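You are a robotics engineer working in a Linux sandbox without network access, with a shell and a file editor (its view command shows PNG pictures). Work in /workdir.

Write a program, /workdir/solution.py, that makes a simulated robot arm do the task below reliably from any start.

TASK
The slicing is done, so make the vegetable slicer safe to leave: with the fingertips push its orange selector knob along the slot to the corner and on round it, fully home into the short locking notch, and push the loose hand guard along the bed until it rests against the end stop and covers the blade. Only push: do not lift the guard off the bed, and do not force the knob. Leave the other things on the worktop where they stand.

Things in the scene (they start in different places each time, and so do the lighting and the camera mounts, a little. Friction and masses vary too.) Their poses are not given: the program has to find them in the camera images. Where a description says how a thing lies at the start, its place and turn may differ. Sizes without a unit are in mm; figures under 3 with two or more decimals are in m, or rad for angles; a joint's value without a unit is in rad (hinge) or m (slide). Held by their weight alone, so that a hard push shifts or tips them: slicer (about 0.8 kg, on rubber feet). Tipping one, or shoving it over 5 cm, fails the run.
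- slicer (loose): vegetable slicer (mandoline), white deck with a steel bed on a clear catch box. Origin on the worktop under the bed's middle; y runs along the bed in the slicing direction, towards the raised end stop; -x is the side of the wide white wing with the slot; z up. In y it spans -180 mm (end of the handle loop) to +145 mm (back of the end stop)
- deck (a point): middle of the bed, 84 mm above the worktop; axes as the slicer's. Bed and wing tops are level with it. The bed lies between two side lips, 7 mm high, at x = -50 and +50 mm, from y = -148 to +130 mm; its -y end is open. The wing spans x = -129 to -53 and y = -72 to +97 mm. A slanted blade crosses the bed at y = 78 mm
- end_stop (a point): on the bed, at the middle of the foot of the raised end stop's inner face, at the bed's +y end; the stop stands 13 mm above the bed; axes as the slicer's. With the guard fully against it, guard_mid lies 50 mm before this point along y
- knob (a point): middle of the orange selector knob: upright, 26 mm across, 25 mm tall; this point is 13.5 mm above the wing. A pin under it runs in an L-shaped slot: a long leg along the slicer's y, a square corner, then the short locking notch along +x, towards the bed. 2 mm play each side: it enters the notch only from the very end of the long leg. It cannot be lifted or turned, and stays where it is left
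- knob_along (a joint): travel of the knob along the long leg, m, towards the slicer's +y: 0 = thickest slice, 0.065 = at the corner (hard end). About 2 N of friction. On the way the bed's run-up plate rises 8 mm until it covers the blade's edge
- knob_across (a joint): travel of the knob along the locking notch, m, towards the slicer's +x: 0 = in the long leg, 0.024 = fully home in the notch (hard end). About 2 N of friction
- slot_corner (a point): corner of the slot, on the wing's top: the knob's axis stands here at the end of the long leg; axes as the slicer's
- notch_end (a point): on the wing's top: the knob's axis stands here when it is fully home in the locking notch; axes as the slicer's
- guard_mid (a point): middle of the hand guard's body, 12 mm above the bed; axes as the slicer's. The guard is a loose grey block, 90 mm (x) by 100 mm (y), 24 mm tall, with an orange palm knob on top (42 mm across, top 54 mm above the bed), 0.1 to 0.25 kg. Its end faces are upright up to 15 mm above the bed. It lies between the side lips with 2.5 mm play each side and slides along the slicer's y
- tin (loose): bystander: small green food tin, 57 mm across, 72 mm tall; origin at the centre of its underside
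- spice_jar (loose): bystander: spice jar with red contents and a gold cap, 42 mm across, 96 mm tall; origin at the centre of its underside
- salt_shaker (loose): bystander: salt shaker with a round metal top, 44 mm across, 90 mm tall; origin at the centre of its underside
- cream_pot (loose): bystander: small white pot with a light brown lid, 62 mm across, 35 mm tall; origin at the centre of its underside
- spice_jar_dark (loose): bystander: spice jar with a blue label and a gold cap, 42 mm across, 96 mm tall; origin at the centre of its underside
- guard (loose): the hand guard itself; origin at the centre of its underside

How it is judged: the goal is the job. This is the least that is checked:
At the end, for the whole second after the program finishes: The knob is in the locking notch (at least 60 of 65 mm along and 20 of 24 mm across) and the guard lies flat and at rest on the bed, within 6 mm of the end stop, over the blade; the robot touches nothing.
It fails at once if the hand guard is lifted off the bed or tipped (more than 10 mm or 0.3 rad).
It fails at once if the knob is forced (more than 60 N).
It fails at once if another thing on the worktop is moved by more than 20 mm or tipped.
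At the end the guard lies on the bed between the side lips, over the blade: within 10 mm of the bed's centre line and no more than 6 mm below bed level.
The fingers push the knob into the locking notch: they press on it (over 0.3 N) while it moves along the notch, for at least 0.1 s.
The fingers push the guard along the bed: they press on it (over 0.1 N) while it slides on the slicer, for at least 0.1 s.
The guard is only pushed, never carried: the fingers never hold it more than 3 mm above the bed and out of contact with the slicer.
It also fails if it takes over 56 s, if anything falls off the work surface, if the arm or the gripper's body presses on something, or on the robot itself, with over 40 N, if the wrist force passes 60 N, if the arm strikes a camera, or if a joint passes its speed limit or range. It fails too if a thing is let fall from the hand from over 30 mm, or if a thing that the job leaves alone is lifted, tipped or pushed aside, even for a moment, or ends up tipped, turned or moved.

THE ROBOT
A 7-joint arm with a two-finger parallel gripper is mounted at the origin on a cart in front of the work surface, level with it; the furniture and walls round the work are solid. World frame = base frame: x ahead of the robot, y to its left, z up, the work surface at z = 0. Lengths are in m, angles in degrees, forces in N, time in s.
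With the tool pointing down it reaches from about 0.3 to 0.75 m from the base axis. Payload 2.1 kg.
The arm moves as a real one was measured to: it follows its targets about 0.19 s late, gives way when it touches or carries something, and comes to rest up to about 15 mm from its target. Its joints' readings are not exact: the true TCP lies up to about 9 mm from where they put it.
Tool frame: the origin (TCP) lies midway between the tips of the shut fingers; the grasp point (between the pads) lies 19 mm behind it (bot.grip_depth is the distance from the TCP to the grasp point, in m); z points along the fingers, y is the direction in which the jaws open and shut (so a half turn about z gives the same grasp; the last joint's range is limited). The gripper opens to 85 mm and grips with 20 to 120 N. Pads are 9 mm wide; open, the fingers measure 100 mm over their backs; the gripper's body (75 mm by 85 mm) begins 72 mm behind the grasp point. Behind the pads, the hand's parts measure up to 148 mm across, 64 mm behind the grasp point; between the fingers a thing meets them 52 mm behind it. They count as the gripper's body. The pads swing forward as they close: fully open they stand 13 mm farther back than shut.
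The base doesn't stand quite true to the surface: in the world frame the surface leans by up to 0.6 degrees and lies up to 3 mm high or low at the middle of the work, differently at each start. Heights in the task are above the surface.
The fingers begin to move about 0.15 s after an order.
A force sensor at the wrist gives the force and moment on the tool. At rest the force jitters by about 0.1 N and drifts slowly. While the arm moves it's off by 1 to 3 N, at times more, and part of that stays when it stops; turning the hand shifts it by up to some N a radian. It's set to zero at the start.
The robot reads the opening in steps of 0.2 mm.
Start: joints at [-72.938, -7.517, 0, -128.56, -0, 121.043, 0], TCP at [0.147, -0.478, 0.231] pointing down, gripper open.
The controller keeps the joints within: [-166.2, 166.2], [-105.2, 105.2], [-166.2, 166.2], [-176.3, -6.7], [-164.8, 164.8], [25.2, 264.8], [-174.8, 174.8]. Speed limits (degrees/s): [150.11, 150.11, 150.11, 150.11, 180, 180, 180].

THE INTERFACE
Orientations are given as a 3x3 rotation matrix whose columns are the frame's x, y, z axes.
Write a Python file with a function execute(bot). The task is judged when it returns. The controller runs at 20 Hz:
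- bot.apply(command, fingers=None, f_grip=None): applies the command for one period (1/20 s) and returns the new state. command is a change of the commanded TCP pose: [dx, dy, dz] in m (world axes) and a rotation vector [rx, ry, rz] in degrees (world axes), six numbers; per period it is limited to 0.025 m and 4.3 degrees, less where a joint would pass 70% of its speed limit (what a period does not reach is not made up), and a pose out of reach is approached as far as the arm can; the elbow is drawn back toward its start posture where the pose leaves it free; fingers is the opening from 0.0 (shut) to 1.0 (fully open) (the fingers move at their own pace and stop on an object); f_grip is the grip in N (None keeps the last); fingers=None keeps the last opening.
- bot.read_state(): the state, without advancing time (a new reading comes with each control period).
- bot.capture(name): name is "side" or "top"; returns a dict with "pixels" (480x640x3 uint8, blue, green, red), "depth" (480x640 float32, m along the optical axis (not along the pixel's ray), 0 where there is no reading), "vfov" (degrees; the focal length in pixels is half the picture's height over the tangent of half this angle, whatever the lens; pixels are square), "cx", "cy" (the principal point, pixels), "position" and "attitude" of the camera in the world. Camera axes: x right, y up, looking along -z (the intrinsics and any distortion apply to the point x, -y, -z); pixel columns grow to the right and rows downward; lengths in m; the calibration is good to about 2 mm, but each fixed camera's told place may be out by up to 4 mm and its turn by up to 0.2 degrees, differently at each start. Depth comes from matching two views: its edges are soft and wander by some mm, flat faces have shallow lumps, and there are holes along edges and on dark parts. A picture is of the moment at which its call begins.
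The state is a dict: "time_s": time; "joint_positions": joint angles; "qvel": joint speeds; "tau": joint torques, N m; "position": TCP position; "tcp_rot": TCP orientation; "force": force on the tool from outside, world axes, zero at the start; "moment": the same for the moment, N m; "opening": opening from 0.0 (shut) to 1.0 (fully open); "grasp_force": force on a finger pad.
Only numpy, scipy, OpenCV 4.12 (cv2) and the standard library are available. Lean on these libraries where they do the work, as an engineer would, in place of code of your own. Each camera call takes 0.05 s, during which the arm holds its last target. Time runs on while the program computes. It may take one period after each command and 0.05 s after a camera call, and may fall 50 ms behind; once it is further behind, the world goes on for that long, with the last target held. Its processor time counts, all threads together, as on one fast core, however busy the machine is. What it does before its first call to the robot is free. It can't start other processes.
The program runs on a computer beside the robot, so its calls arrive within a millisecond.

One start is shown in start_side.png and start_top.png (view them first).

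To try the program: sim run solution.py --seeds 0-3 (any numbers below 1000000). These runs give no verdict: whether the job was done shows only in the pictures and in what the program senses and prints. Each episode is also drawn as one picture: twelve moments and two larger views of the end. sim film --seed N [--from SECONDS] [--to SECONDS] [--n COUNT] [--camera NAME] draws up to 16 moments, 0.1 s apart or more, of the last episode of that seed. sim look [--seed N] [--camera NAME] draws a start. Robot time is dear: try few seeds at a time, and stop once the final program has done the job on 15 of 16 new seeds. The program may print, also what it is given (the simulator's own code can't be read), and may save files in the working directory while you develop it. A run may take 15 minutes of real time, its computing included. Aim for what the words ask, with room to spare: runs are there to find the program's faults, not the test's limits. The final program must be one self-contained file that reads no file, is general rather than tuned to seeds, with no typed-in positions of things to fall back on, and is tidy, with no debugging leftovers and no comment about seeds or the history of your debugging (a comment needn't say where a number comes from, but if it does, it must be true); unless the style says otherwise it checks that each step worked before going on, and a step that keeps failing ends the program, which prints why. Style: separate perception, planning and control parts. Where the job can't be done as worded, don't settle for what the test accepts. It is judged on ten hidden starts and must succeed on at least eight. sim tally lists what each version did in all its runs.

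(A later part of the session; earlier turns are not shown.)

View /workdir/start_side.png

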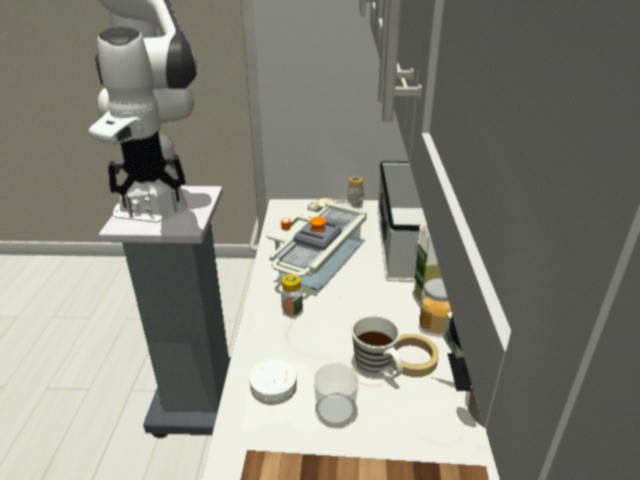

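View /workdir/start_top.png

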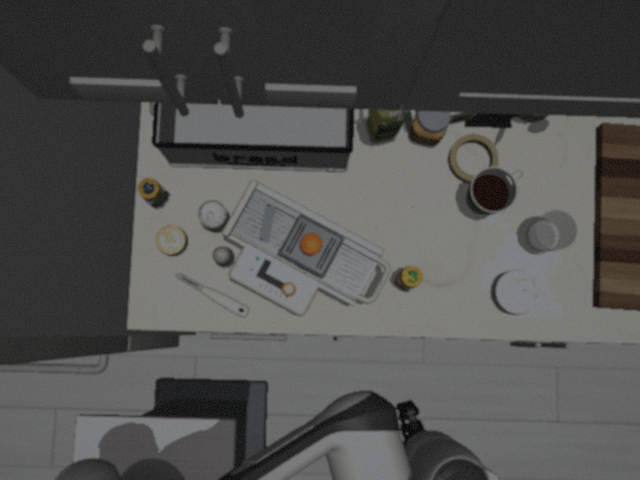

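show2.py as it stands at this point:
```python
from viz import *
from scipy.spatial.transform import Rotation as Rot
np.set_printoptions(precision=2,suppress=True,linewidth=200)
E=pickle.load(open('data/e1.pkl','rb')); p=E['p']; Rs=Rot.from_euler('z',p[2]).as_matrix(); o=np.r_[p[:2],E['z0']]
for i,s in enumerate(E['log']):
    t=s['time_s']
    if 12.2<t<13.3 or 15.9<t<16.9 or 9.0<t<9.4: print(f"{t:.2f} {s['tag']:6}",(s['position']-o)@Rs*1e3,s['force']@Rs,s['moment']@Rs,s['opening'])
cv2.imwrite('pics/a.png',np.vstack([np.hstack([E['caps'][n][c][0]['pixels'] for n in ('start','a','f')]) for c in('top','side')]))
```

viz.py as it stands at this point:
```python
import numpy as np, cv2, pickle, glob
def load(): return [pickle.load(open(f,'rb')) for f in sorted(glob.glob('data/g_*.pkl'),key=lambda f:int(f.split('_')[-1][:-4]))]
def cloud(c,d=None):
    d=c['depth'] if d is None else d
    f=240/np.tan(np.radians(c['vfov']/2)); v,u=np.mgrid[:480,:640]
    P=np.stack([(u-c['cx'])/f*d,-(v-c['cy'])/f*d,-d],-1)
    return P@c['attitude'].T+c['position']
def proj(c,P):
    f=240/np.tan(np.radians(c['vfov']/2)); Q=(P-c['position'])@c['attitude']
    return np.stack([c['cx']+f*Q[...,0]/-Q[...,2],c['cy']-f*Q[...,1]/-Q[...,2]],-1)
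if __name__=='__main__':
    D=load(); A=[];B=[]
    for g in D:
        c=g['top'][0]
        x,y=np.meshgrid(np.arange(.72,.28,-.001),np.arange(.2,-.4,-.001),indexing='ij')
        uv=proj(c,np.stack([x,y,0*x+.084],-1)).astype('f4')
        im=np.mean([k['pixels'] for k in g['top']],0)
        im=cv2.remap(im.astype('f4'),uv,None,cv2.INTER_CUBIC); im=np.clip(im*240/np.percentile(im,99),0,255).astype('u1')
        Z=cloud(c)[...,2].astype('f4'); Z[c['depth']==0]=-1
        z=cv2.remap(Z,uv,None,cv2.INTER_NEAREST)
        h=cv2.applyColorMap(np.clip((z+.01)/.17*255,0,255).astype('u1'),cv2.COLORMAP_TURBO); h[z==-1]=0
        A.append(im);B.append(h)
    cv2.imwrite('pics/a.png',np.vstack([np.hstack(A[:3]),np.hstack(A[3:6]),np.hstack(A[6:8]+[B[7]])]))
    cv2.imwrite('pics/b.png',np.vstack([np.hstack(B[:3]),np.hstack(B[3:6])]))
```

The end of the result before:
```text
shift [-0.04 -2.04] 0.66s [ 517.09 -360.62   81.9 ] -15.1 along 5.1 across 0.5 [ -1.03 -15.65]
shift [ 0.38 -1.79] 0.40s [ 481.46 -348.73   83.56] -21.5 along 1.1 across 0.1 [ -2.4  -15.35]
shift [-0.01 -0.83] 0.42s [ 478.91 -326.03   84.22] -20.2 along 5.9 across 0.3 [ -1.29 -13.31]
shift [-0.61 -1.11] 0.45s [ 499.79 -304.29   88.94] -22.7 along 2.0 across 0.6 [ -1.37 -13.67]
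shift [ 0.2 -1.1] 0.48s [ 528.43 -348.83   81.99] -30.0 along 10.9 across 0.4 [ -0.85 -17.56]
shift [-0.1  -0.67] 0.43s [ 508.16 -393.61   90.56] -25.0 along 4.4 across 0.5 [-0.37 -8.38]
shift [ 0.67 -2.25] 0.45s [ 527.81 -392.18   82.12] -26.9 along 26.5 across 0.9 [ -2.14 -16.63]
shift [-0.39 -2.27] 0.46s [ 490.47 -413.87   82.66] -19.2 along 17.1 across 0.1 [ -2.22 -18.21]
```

```bash
cd /workdir; cat > mkdbg.sh <<'E'
cat solution.py > dbg.py
cat >> dbg.py <<'P'

import pickle, os
_exec=execute; LOG=[]; TAG=['']; OBS=[]; VIEWS=[]
def _wrap(cls,name):
    f=getattr(cls,name)
    def g(self,*a,**k):
        old=TAG[0]; TAG[0]=name; i=len(LOG); r=f(self,*a,**k); TAG[0]=old
        if name in('touch','push'):
            d=a[0]; z=np.mean([l['load'] for l in LOG[i+1:i+6]],0); res=np.array([(z-l['load'])@d for l in LOG[i:]])
            print(f"  {name} t={LOG[i]['t']:.1f}-{LOG[-1]['t']:.1f} last {res[-5:].round(2)} max_before {res[:-6].max():.2f}",end='')
            if name=='push': print(f" beyond {(LOG[-2]['p']-a[1])@d*1e3:.1f} err {((LOG[-2]['p']-a[1])@OBS[-1].deck.axes*1e3).round(1)} {r}",end='')
            print()
        return r
    setattr(cls,name,g)
for n in('touch','push','move'): _wrap(Arm,n)
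_tr=Arm.track
def tr(self,ref,*a):
    _tr(self,ref,*a); LOG.append(dict(t=self.state['time_s'],p=self.position,ref=ref,cmd=self.command.copy(),load=self.loads[-1],F=self.state['force'],tag=TAG[0],q=self.state['joint_positions']))
Arm.track=tr
_tv=TopView.__init__
def tv(self,*a): _tv(self,*a); VIEWS.append(dict(colour=self.colour,points=self.points.astype('f4'),valid=self.valid,position=self.position,attitude=self.attitude,centre=self.centre,focal=self.focal))
TopView.__init__=tv
_obs=observe
def observe(bot):
    s=_obs(bot); OBS.append(s); d=OBS[0].deck
    print(f"  see t={bot.read_state()['time_s']:.1f} along {s.knob_along*1e3:.1f} across {s.knob_across*1e3:.1f} gap {s.guard_gap*1e3:.1f} gx {s.guard[0]*1e3:.1f} shift {(d.to_local(s.deck.origin)*1e3).round(1)} yaw {np.degrees(s.deck.yaw):.1f}", s.deck.origin.round(3) if len(OBS)==1 else '')
    return s
_ffs=Job.feel_for_slicer
def ffs(self): _ffs(self); print('  offset',(self.offset*1e3).round(1))
Job.feel_for_slicer=ffs
def execute(bot):
    _exec(bot)
    o=OBS[0].deck; name=f"{o.origin[0]*1e3:.0f}_{-o.origin[1]*1e3:.0f}"; print('  log',name)
    pickle.dump(dict(log=LOG,decks=[(s.deck.origin,s.deck.yaw) for s in OBS],views=VIEWS),open(f'/workdir/data/r_{name}.pkl','wb'))
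P
E
sh mkdbg.sh; sim run dbg.py --seeds 0-2
```

```text
seed 0: ran (41.23 s, 0.23 s of it while the program computed)
  peaks (forces smoothed over 0.04 s; joint_speed as a share of its limit): {'wrist_N': 5.21, 'joint_speed': 0.32}
  printed:
      see t=0.2 along 2.0 across 0.6 gap 93.7 gx -1.4 shift [0. 0. 0.] yaw -22.7 [ 0.5   -0.304  0.089]
      touch t=3.5-5.5 last [0.18 0.28 0.02 7.5  4.78] max_before 0.65
      touch t=7.7-10.4 last [0.07 0.12 0.02 2.23 2.59] max_before 0.10
      touch t=14.2-15.4 last [-0.07  0.1   0.19  1.23  1.74] max_before 0.07
      offset [  7.6 -11.5   0.1]
      push t=15.4-19.5 last [2.45 2.45 2.51 2.99 3.03] max_before 2.88 beyond 1.4 err [0.7 1.4 0.1] True
      push t=22.0-23.9 last [3.85 3.92 4.23 4.61 4.91] max_before 3.68 beyond -6.0 err [-6.  -0.4 -0.2] False
      see t=27.2 along 65.3 across 24.2 gap 93.7 gx -1.4 shift [-0.  -0.   0.9] yaw -22.7 
      push t=30.5-36.6 last [0.48 0.44 0.43 1.86 1.46] max_before 0.60 beyond 1.8 err [-0.   1.8 -0.1] True
      see t=39.9 along 65.3 across 24.3 gap 0.6 gx -3.1 shift [0.  0.3 0.5] yaw -22.5 
    Slicer made safe: knob 65.3 mm along and 24.3 mm across, guard 0.6 mm from the end stop
      log 500_304
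seed 1: ran (40.16 s, 0.31 s of it while the program computed)
  peaks (forces smoothed over 0.04 s; joint_speed as a share of its limit): {'wrist_N': 6.47, 'joint_speed': 0.32}
  printed:
      see t=0.3 along 5.1 across 0.5 gap 95.6 gx -1.0 shift [0. 0. 0.] yaw -15.1 [ 0.517 -0.361  0.082]
      touch t=3.4-5.3 last [0.68 0.68 0.6  9.87 5.12] max_before 1.26
      touch t=7.5-10.6 last [0.1  0.2  0.13 1.88 1.33] max_before 0.17
      touch t=14.3-15.2 last [0.09 0.07 0.49 1.21 2.15] max_before 0.10
      offset [ 12.3 -14.4   4.2]
      push t=15.3-19.2 last [2.59 2.63 2.57 3.95 3.96] max_before 2.86 beyond 1.1 err [0.9 1.1 0.1] True
      push t=21.3-22.7 last [2.41 2.35 2.29 5.22 4.1 ] max_before 2.58 beyond -6.0 err [-6.  -0.6  0.6] False
      see t=25.9 along 65.3 across 24.3 gap 95.3 gx -1.0 shift [-0.  -0.4  0.4] yaw -15.5 
      push t=29.2-35.6 last [1.32 1.68 1.87 2.14 2.45] max_before 1.18 beyond 1.4 err [-0.2  1.4  0.2] True
      see t=38.9 along 65.2 across 24.5 gap 0.2 gx -2.9 shift [ 0.  -0.  -0.1] yaw -15.2 
    Slicer made safe: knob 65.2 mm along and 24.5 mm across, guard 0.2 mm from the end stop
      log 517_361
seed 2: ran (39.81 s, 0.26 s of it while the program computed)
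  peaks (forces smoothed over 0.04 s; joint_speed as a share of its limit): {'wrist_N': 5.66, 'joint_speed': 0.33}
  printed:
      see t=0.3 along 5.9 across 0.3 gap 93.3 gx -1.3 shift [0. 0. 0.] yaw -20.2 [ 0.479 -0.326  0.084]
      touch t=3.4-5.4 last [-0.17  0.38 -0.52 10.68  4.89] max_before 0.70
      touch t=7.6-10.3 last [0.02 0.07 0.02 2.11 2.59] max_before 0.11
      touch t=14.0-15.1 last [-0.02  0.22  0.74  1.07  1.27] max_before 0.08
      offset [  7.1 -12.1   1.3]
      push t=15.2-19.0 last [2.52 2.53 2.57 3.44 3.88] max_before 2.83 beyond 1.2 err [0.6 1.2 0.3] True
      push t=21.0-23.5 last [4.32 4.38 4.48 4.74 4.97] max_before 4.43 beyond -1.5 err [-1.5  0.5  0.1] True
      see t=26.5 along 65.0 across 24.5 gap 93.3 gx -1.3 shift [4.  0.2 0.3] yaw -21.1 
      push t=29.6-35.3 last [0.33 0.4  0.36 1.79 0.75] max_before 0.47 beyond 0.4 err [0.1 0.4 0.1] True
      see t=38.5 along 65.2 across 24.4 gap 0.5 gx -2.9 shift [ 4.  -0.  -0.2] yaw -21.2 
    Slicer made safe: knob 65.2 mm along and 24.4 mm across, guard 0.5 mm from the end stop
      log 479_326
seed 0 drawn, picture: /workdir/pics/film_12_0.png
seed 1 drawn, picture: /workdir/pics/film_12_1.png
seed 2 drawn, picture: /workdir/pics/film_12_2.png
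3 run
```

```bash
cd /workdir; cat > plot.py <<'E'
import sys,pickle,numpy as np,cv2
from scipy.spatial.transform import Rotation as Rot
rows=[]
for n in sys.argv[1:]:
    E=pickle.load(open(f'data/r_{n}.pkl','rb')); L=E['log']; o,yaw=E['decks'][0]; R=Rot.from_euler('z',yaw).as_matrix()
    segs=[];i=0
    while i<len(L):
        j=i
        while j<len(L) and L[j]['tag']==L[i]['tag']: j+=1
        if L[i]['tag']=='push': segs.append((max(i-3,0),j))
        i=j
    row=[]
    for i,j in segs[:3]:
        P=np.array([(l['p']-o)@R for l in L[i:j]])*1e3; Q=np.array([(l['ref']-o)@R for l in L[i:j]])*1e3; F=np.array([l['load']@R for l in L[i:j]]); F=F[4:9].mean(0)-F
        a=np.argmax(np.ptp(P,axis=0)); im=np.full((300,600,3),255,'u1'); x0=P[:,a].min()-2; sc=590/(P[:,a].max()-x0+1)
        for k in range(-2,7): cv2.line(im,(0,220-k*35),(600,220-k*35),(200,200,200) if k else (0,0,0))
        for x in range(-200,200,10): u=int((x-x0)*sc); cv2.line(im,(u,0),(u,300),(220,220,220)); cv2.putText(im,str(x),(u,295),0,.35,(0,0,0))
        for y,c in((F[:,a],(0,0,255)),(F[:,1-a],(0,160,0)),((P-Q)[:,1-a],(255,0,0)),((P-Q)[:,2],(255,0,255))):
            cv2.polylines(im,[np.c_[(P[:,a]-x0)*sc,220-y*35].astype('i4')],False,c,1,cv2.LINE_AA)
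        cv2.putText(im,n,(5,15),0,.5,(0,0,0)); row.append(im)
    while len(row)<3: row.append(np.zeros((300,600,3),'u1'))
    rows.append(np.hstack(row))
cv2.imwrite('pics/a.png',np.vstack(rows))
E
python3 plot.py 500_304 517_361 479_326; sim film --seed 0 --from 22.5 --to 24 --n 1 --camera side; sim film --seed 0 --camera wrist --n 1
python3 - <<'E'
from viz import *
E=pickle.load(open('data/e1.pkl','rb')); T=[]
for n in 'af':
    g=E['caps'][n]; c=g['side'][0]; uv=proj(c,g['state']['position']); u,v=uv.astype(int)
    im=np.mean([k['pixels'] for k in g['side']],0)[v-40:v+20,u-30:u+30]; im=(255*(im/255)**.6).astype('u1')
    T.append(cv2.resize(im,None,fx=12,fy=12,interpolation=cv2.INTER_CUBIC))
cv2.imwrite('pics/b.png',np.hstack(T))
E
```

View /workdir/pics/a.png

View /workdir/pics/b.png

```text
picture: /workdir/pics/part_0_0.png
refused: cameras: side, top
```

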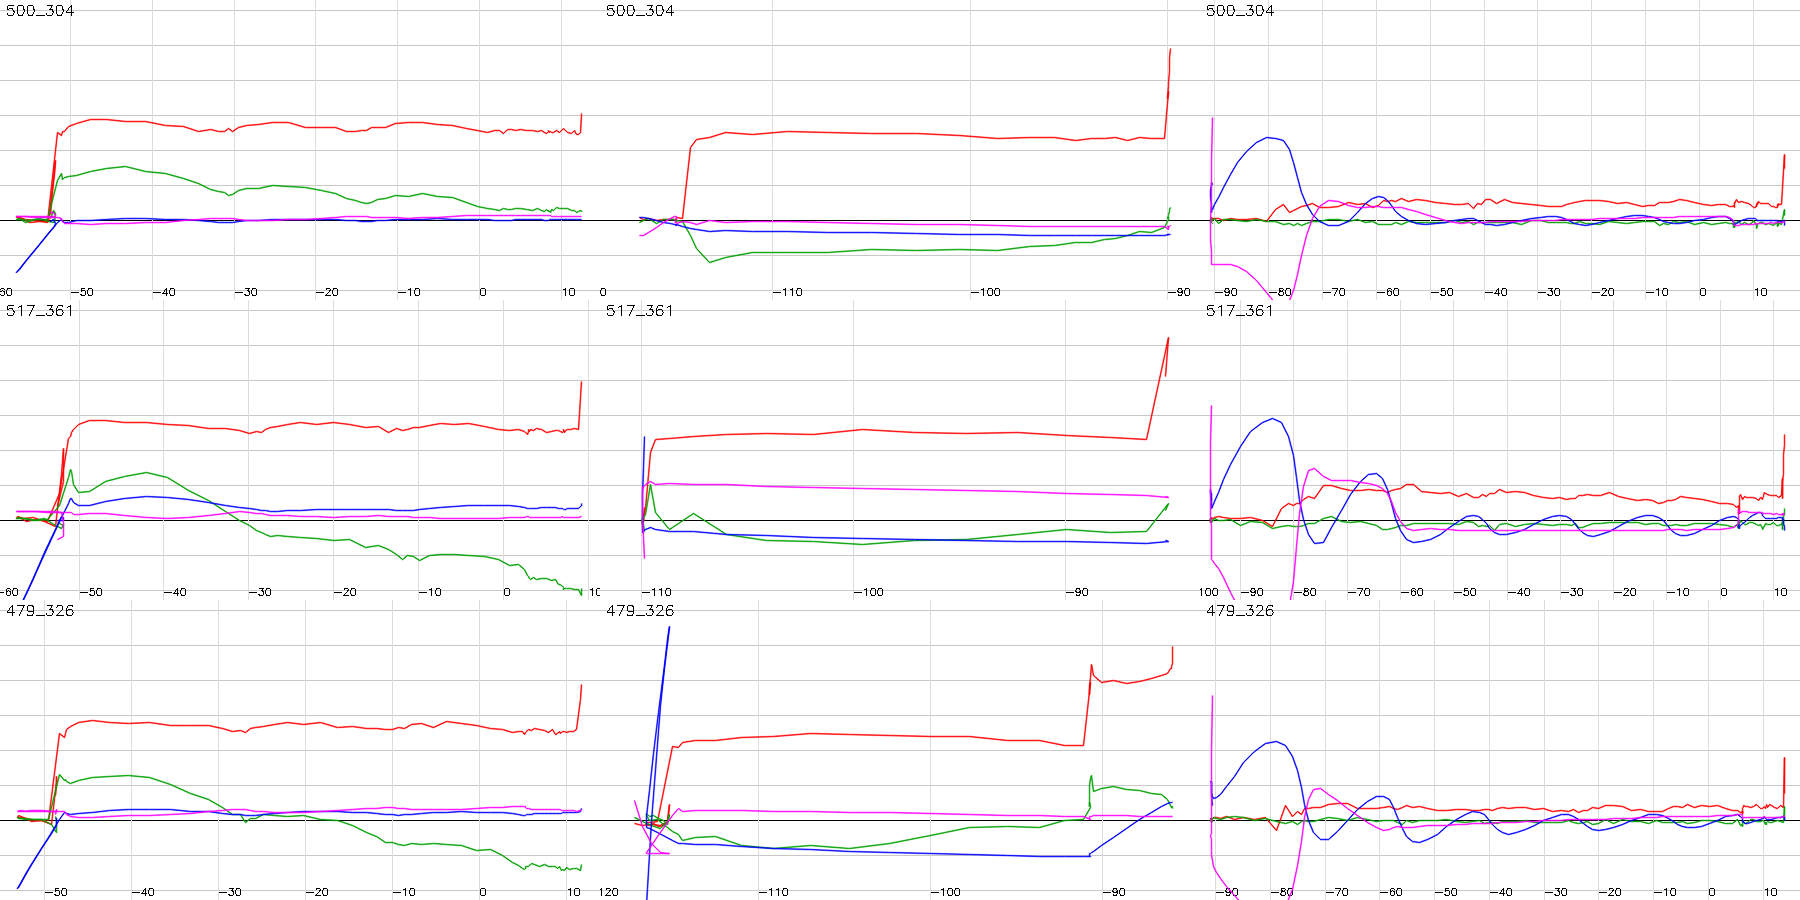

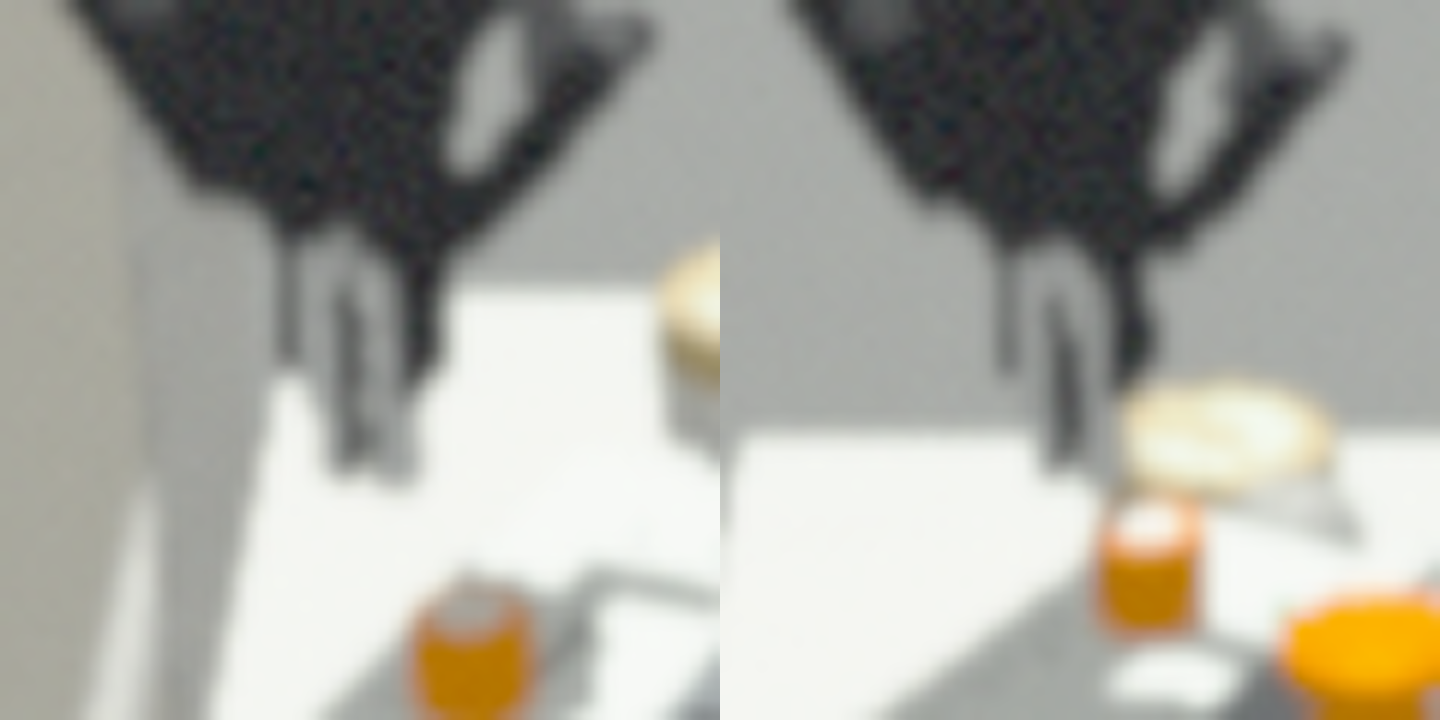

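```bash
cd /workdir; cat solution.py > exp2.py; cat >> exp2.py <<'E'

def execute(bot):
    j=Job(bot); j.feel_for_slicer(); print('offset',j.offset*1e3); kx,ky=j.scene.knob; d=j.scene.deck
    def T(dirn,name):
        c=d.to_local(j.arm.touch(d.axes@dirn,.03,.7))-j.offset
        print(name,'rel knob',((c-[kx,ky,0])*1e3).round(1),'abs',(c*1e3).round(1)); j.go(*(c-dirn*.005),tolerance=.004)
    j.back_off(Y); j.go(kx,ky-.024,.019,tolerance=.0015); T(Y,'+y hi')
    j.go(kx-.03,ky-.025,.019);j.go(kx-.03,ky,.019,tolerance=.002); T(X,'+x hi')
    j.go(kx-.032,ky,.004,tolerance=.002); T(X,'+x lo')
    j.go(kx-.03,ky+.03,.019);j.go(kx,ky+.03,.019,tolerance=.002); T(-Y,'-y hi')
    j.go(kx+.025,ky+.03,.019);j.go(kx+.025,ky,.019,tolerance=.002); T(-X,'-x hi')
    j.go(kx+.025,ky,.04); j.go(-.145,0,.04)
    for z in(-.004,-.014,-.022):
        j.go(-.147,0,z,tolerance=.002); T(X,'wing')
E
sim run exp2.py --seeds 3
```

```text
seed 3: ran (44.08 s, 0.07 s of it while the program computed)
  peaks (forces smoothed over 0.04 s; joint_speed as a share of its limit): {'wrist_N': 7.77, 'joint_speed': 0.34}
  printed:
    offset [ 8.39293945 -7.25336793 -0.64691556]
    +y hi rel knob [  2.2 -14.4  17.7] abs [-92.7 -38.3  17.7]
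    +x hi rel knob [-27.5  -0.4  20.7] abs [-122.4  -24.2   20.7]
    +x lo rel knob [-27.9   0.    4.6] abs [-122.9  -23.8    4.6]
    -y hi rel knob [ 0.2 21.9 19.6] abs [-94.7  -1.9  19.6]
    -x hi rel knob [13.7  0.1 20. ] abs [-81.3 -23.8  20. ]
    wing rel knob [-42.4  23.9  -4.6] abs [-1.374e+02  1.000e-01 -4.600e+00]
    wing rel knob [-42.5  23.1 -14.3] abs [-137.4   -0.8  -14.3]
    wing rel knob [-42.4  23.9 -21.9] abs [-137.3    0.   -21.9]
seed 3 drawn, picture: /workdir/pics/film_13_3.png
1 run
```

```bash
cd /workdir; cat solution.py > exp3.py; cat >> exp3.py <<'E'

def execute(bot):
    Arm.GAIN,Arm.TRIM_GAIN=.45,3.5
    j=Job(bot); j.feel_for_slicer(); j.offset[0]-=.006; print('offset',j.offset*1e3); kx,ky=j.scene.knob; d=j.scene.deck
    def T(dirn,name):
        c=d.to_local(j.arm.touch(d.axes@dirn,.03,.7))-j.offset
        print(name,'rel knob',((c-[kx,ky,0])*1e3).round(1),'abs',(c*1e3).round(1)); j.go(*(c-dirn*.006),tolerance=.003); return c
    j.go(kx,-.09,.01)
    for z in(-.004,-.009,-.014,-.019,-.024):
        j.go(kx,-.088,z,tolerance=.0015); T(Y,'wing')
    j.go(kx,-.09,.016); j.go(kx,ky-.026,.016,tolerance=.001); c=T(Y,'knob')
    a=j.arm; z=a.tare(); dirn=d.axes@Y; k=0
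    while True:
        p=d.to_local(a.position)-j.offset; v=.025 if p[1]<.012 else .006
        a.track(a.reference+(dirn-Z*.16)*v*.05); k+=1
        if k%3==0: print((p*1e3).round(1),((z-a.loads[-1])@d.axes).round(2))
        if p[1]>.029: break
    a.let_go(dirn); j.back_off(Y); j.look(); print(j.status(), d.to_local(j.scene.deck.origin),d.yaw-j.scene.deck.yaw)
E
sim run exp3.py --seeds 0
```

```text
seed 0: stopped at 56.00 s: out of time (56.0 s, 0.07 s of it while the program computed)
  peaks (forces smoothed over 0.04 s; joint_speed as a share of its limit): {'wrist_N': 5.96, 'joint_speed': 0.32}
  printed:
    offset [  1.54847539 -11.59845534   0.15816194]
    wing rel knob [ -0.2 -43.   -3.9] abs [-94.6 -66.1  -3.9]
    wing rel knob [ -0.2 -44.2  -8.9] abs [-94.6 -67.2  -8.9]
    wing rel knob [  0.  -45.3 -14. ] abs [-94.4 -68.4 -14. ]
    wing rel knob [ -0.6 -46.5 -19.1] abs [-95.  -69.5 -19.1]
    wing rel knob [ -0.4 -46.8 -24.2] abs [-94.8 -69.8 -24.2]
    knob rel knob [  2.6 -15.5  15.6] abs [-91.8 -38.6  15.6]
    [-93.6 -43.8  15.4] [-0.05 -0.05 -0.25]
    [-93.6 -43.8  15.4] [-0.02  0.06  0.05]
    [-93.3 -42.8  15.4] [0.   0.07 0.17]
    [-92.  -38.   15.4] [ 2.2   2.52 -1.34]
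    [-91.6 -34.9  15. ] [ 2.36  2.62 -2.52]
    [-91.  -31.6  14.8] [ 2.21  2.7  -3.67]
    [-90.4 -25.9  13.9] [ 1.74  2.74 -3.73]
    [-89.7 -19.9  12.7] [ 1.24  2.53 -4.23]
    [-89.2 -15.5  11.4] [ 0.74  2.49 -3.74]
    [-89.  -12.6  10.3] [ 0.38  2.51 -4.13]
    [-88.9  -9.5   9.2] [ 0.1   2.52 -4.06]
    [-89.   -5.2   8.5] [-0.42  2.53 -3.96]
    [-89.1  -0.7   8.7] [-1.16  2.45 -3.51]
    [-89.3   3.3   8.5] [-1.61  2.49 -3.03]
    [-90.3   6.7   7. ] [-1.44  2.43 -3.07]
    [-92.4  10.5   4.9] [-0.84  2.51 -1.62]
    [-94.   14.4   3.2] [-0.1   2.45 -1.7 ]
    [-93.8  17.6   3.3] [ 0.61  2.35 -1.16]
    [-93.6  19.    3.4] [ 1.22  2.37 -0.97]
    [-93.6  19.4   3.4] [ 1.38  2.47 -0.64]
    [-93.5  19.8   3.5] [ 1.71  2.5  -0.41]
    [-93.3  20.7   3.5] [ 2.15  2.47 -0.43]
    [-93.1  21.9   3.6] [2.12 2.53 0.03]
    [-92.9  22.9   3.6] [2.13 2.47 0.12]
    [-92.8  23.7   3.6] [1.58 2.78 0.51]
    [-92.7  24.2   3.7] [0.8  2.98 0.57]
    [-92.5  25.1   3.8] [0.26 2.88 1.03]
    [-92.3  26.3   3.9] [0.11 2.95 1.25]
    [-92.1  27.5   3.9] [-0.09  2.92  1.25]
    [-92.   28.2   3.9] [-0.1   2.98  1.13]
    [-91.9  28.8   3.9] [-0.07  2.95  0.82]
seed 0 drawn, picture: /workdir/pics/film_14_0.png
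1 run
```

```bash
cd /workdir; cat > an.py <<'E'
import sys,pickle,numpy as np,itertools
from scipy.spatial.transform import Rotation as Rot
np.set_printoptions(precision=1,suppress=True,linewidth=220)
for n in sys.argv[1:]:
    E=pickle.load(open(f'data/r_{n}.pkl','rb')); L=E['log']; o,yaw=E['decks'][0]; R=Rot.from_euler('z',yaw).as_matrix(); print(n)
    for tag,g in itertools.groupby(L,key=lambda l:l['tag']):
        g=list(g); P=np.array([(l['p']-o)@R for l in g])*1e3; Q=np.array([(l['ref']-o)@R for l in g])*1e3; F=np.array([l['load']@R for l in g])
        print(f" {tag:6} {g[0]['t']:.1f}-{g[-1]['t']:.1f}",'pmin',P.min(0),'refmin',Q.min(0),'pmax',P.max(0),'refmax',Q.max(0))
        if tag=='push': print('     Fz',(F[:,2]-F[1:6,2].mean())[::5])
E
python3 an.py 500_304 517_361 479_326
```

```text
500_304
 move   0.3-3.4 pmin [-258.8 -296.4   20.8] refmin [-258.6 -295.8   20. ] pmax [-96.7  71.9 140.8] refmax [-100.    68.5  140.7]
 touch  3.5-5.5 pmin [-100.8   67.2    0.1] refmin [-100.    68.5   -1. ] pmax [-98.7  70.1  18.7] refmax [-100.    68.5   20. ]
 move   5.6-7.6 pmin [-163.    54.8   -9.1] refmin [-156.5   55.    -9.9] pmax [-96.3  68.5  11. ] refmax [-100.    68.5    8.1]
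 touch  7.7-10.4 pmin [-159.2   54.8  -14.1] refmin [-156.5   55.    -9.9] pmax [-128.9   55.7   -7.2] refmax [-127.1   55.    -9.9]
 move   10.5-14.1 pmin [-141.1  -64.2  -13.4] refmin [-137.9  -60.5   -9.9] pmax [-82.7  55.1  11.2] refmax [-86.8  55.    8.1]
 touch  14.2-15.4 pmin [-87.1 -60.8   7.6] refmin [-86.8 -60.5   8.1] pmax [-85.2 -51.9   8.4] refmax [-86.8 -49.7   8.1]
 push   15.4-19.5 pmin [-88.3 -56.6   8. ] refmin [-86.8 -54.    8.1] pmax [-86.7  12.5   8.3] refmax [-86.8  13.2   8.1]
     Fz [-0.  -0.2 -0.2  0.6  0.5 -0.1  0.1  0.1 -0.5  0.2  0.4 -0.2  0.3  0.2 -0.   0.6  0.3]
 move   19.5-22.0 pmin [-119.6    2.8    5.8] refmin [-114.9    3.5    8.1] pmax [-86.8  34.   12.1] refmax [-86.8  28.5   8.1]
 push   22.0-23.9 pmin [-115.9   28.1    7.8] refmin [-114.9   28.5    8.1] pmax [-89.9  28.5   8.2] refmax [-87.3  28.5   8.1]
     Fz [ 0.2 -0.2  0.9  0.1  1.6  1.4  0.9  2. ]
 move   24.0-30.4 pmin [-261.4 -302.4    4.8] refmin [-258.8 -296.4    8.1] pmax [ 12.   28.9 140.8] refmax [  6.1  28.5 140.8]
 push   30.5-36.6 pmin [  6.  -90.8   6.5] refmin [  6.1 -90.2   9. ] pmax [ 8.5 15.8  9.6] refmax [ 6.1 17.1  9. ]
     Fz [-0.3  0.   0.1  0.2  0.  -0.3  0.5  0.7  1.1  0.9  0.4  0.7  0.8  0.5  0.9  0.4  0.4  1.   0.4  0.5  0.4  0.2  0.5  0.4  0.3]
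 move   36.7-39.7 pmin [-259.2 -291.2    8.9] refmin [-258.8 -296.4    9. ] pmax [  9.1  15.7 142. ] refmax [  6.1  13.3 140.8]
517_361
 move   0.4-3.4 pmin [-327.1 -209.7   20.3] refmin [-326.7 -209.2   20. ] pmax [-96.8  72.3 147.8] refmax [-100.    68.5  147.7]
 touch  3.4-5.3 pmin [-101.1   66.3    4.2] refmin [-100.    68.5    1.4] pmax [-98.2  70.6  18.7] refmax [-100.    68.5   20. ]
 move   5.3-7.4 pmin [-161.7   55.3   -4.8] refmin [-156.5   55.    -5.8] pmax [-95.9  69.1  14.6] refmax [-100.    68.5   12.2]
 touch  7.5-10.6 pmin [-158.6   53.8   -9.8] refmin [-156.5   55.    -5.8] pmax [-124.2   55.8   -3.3] refmax [-122.3   55.    -5.8]
 move   10.7-14.3 pmin [-138.5  -61.    -9.8] refmin [-133.2  -57.4   -5.8] pmax [-77.8  54.8  15.6] refmax [-82.2  55.   12.2]
 touch  14.3-15.2 pmin [-82.4 -57.6  11.2] refmin [-82.2 -57.4  12.2] pmax [-81.4 -51.8  12.7] refmax [-82.2 -50.2  12.2]
 push   15.3-19.2 pmin [-84.8 -57.3  12.2] refmin [-82.2 -53.8  12.2] pmax [-81.5   9.2  12.4] refmax [-82.2  10.1  12.2]
     Fz [-0.6  0.  -0.8  0.4  0.3 -0.7 -0.3 -0.4 -1.1 -0.8 -0.7 -0.9 -0.8 -0.6 -0.7 -0.8]
 move   19.2-21.2 pmin [-115.1   -1.3    9.2] refmin [-110.2    0.2   12.2] pmax [-81.7  30.2  16.3] refmax [-82.2  25.6  12.2]
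 push   21.3-22.7 pmin [-109.9   24.9   12.7] refmin [-110.2   25.6   12.2] pmax [-85.1  25.6  13.3] refmax [-85.4  25.6  12.2]
     Fz [-0.3 -0.   0.  -0.   0.5  1.5]
 move   22.8-29.2 pmin [-333.2 -211.9    8.3] refmin [-327.1 -209.7   12.2] pmax [ 16.9  26.7 153.2] refmax [ 10.8  25.6 147.8]
 push   29.2-35.6 pmin [ 10.2 -95.6   9. ] refmin [ 10.8 -95.2  12.6] pmax [13.8 12.1 14. ] refmax [11.4 14.5 12.6]
     Fz [-0.4 -0.1  0.2 -0.3 -0.3 -0.6  1.5  1.2  1.3  0.9  1.   0.5  0.5  0.3  0.5  0.4  0.5 -0.1 -0.1  0.3  0.6  0.3  0.4  0.7  0.6  0.8]
 move   35.6-38.6 pmin [-324.  -203.8   12.7] refmin [-327.1 -209.7   12.6] pmax [ 16.2  12.  147.7] refmax [ 11.4   9.5 147.8]
479_326
 move   0.3-3.4 pmin [-259.4 -257.2   20.5] refmin [-259.1 -256.6   20. ] pmax [-95.9  74.2 145.5] refmax [-100.    68.5  145.4]
 touch  3.4-5.4 pmin [-100.8   66.2    1.3] refmin [-100.    68.5   -0.4] pmax [-98.9  71.   19.1] refmax [-100.    68.5   20. ]
 move   5.5-7.6 pmin [-162.9   54.6   -7.8] refmin [-156.5   55.    -8.7] pmax [-96.2  69.1  11.6] refmax [-100.    68.5    9.3]
 touch  7.6-10.3 pmin [-158.9   54.5  -12.7] refmin [-156.5   55.    -8.7] pmax [-129.4   56.1   -6.1] refmax [-127.7   55.    -8.7]
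 move   10.4-13.9 pmin [-142.3  -59.7  -12.2] refmin [-138.4  -56.6   -8.7] pmax [-83.2  55.   13.3] refmax [-87.6  55.    9.3]
 touch  14.0-15.1 pmin [-88.1 -56.8   8.4] refmin [-87.6 -56.6   9.3] pmax [-86.8 -48.6   9.8] refmax [-87.6 -46.4   9.3]
 push   15.2-19.0 pmin [-89.6 -53.2   9.4] refmin [-87.6 -50.7   9.3] pmax [-87.3  11.7   9.7] refmax [-87.6  12.3   9.3]
     Fz [-0.7  0.2 -0.1  0.5 -0.1 -0.1 -0.1  1.2  0.   0.1 -0.1  0.1  0.3  0.6  0.5  0.4]
 move   19.1-20.9 pmin [-118.5    1.5    6.1] refmin [-115.4    2.6    9.3] pmax [-87.3  27.9  13.3] refmax [-87.6  27.9   9.3]
 push   21.0-23.5 pmin [-116.6   26.9    8.4] refmin [-115.4   27.9    9.3] pmax [-85.9  33.4   9.7] refmax [-84.2  27.9   9.3]
     Fz [-0.1  0.2 -0.3 -0.9 -0.7  0.4  1.4  0.9 -0.   1.1  1.4]
 move   23.5-29.5 pmin [-262.9 -263.     7. ] refmin [-259.4 -257.2    9.3] pmax [ 15.4  28.9 147.1] refmax [  8.3  27.9 145.5]
 push   29.6-35.3 pmin [  8.2 -90.8   6.8] refmin [  8.3 -90.3   9.6] pmax [10.8 13.9 10.6] refmax [10.  14.3  9.6]
     Fz [-0.1  0.  -0.1  0.3 -0.4  0.1  0.5  0.3 -0.1 -0.1 -0.3  0.6  0.1  0.4  0.   0.1  0.2  0.5  0.4  0.7  0.3  0.4  0.3  0.3]
 move   35.4-38.3 pmin [-258.5 -252.3    9.7] refmin [-259.4 -257.2    9.6] pmax [ 13.7  13.8 146.4] refmax [ 10.   11.4 145.5]
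```

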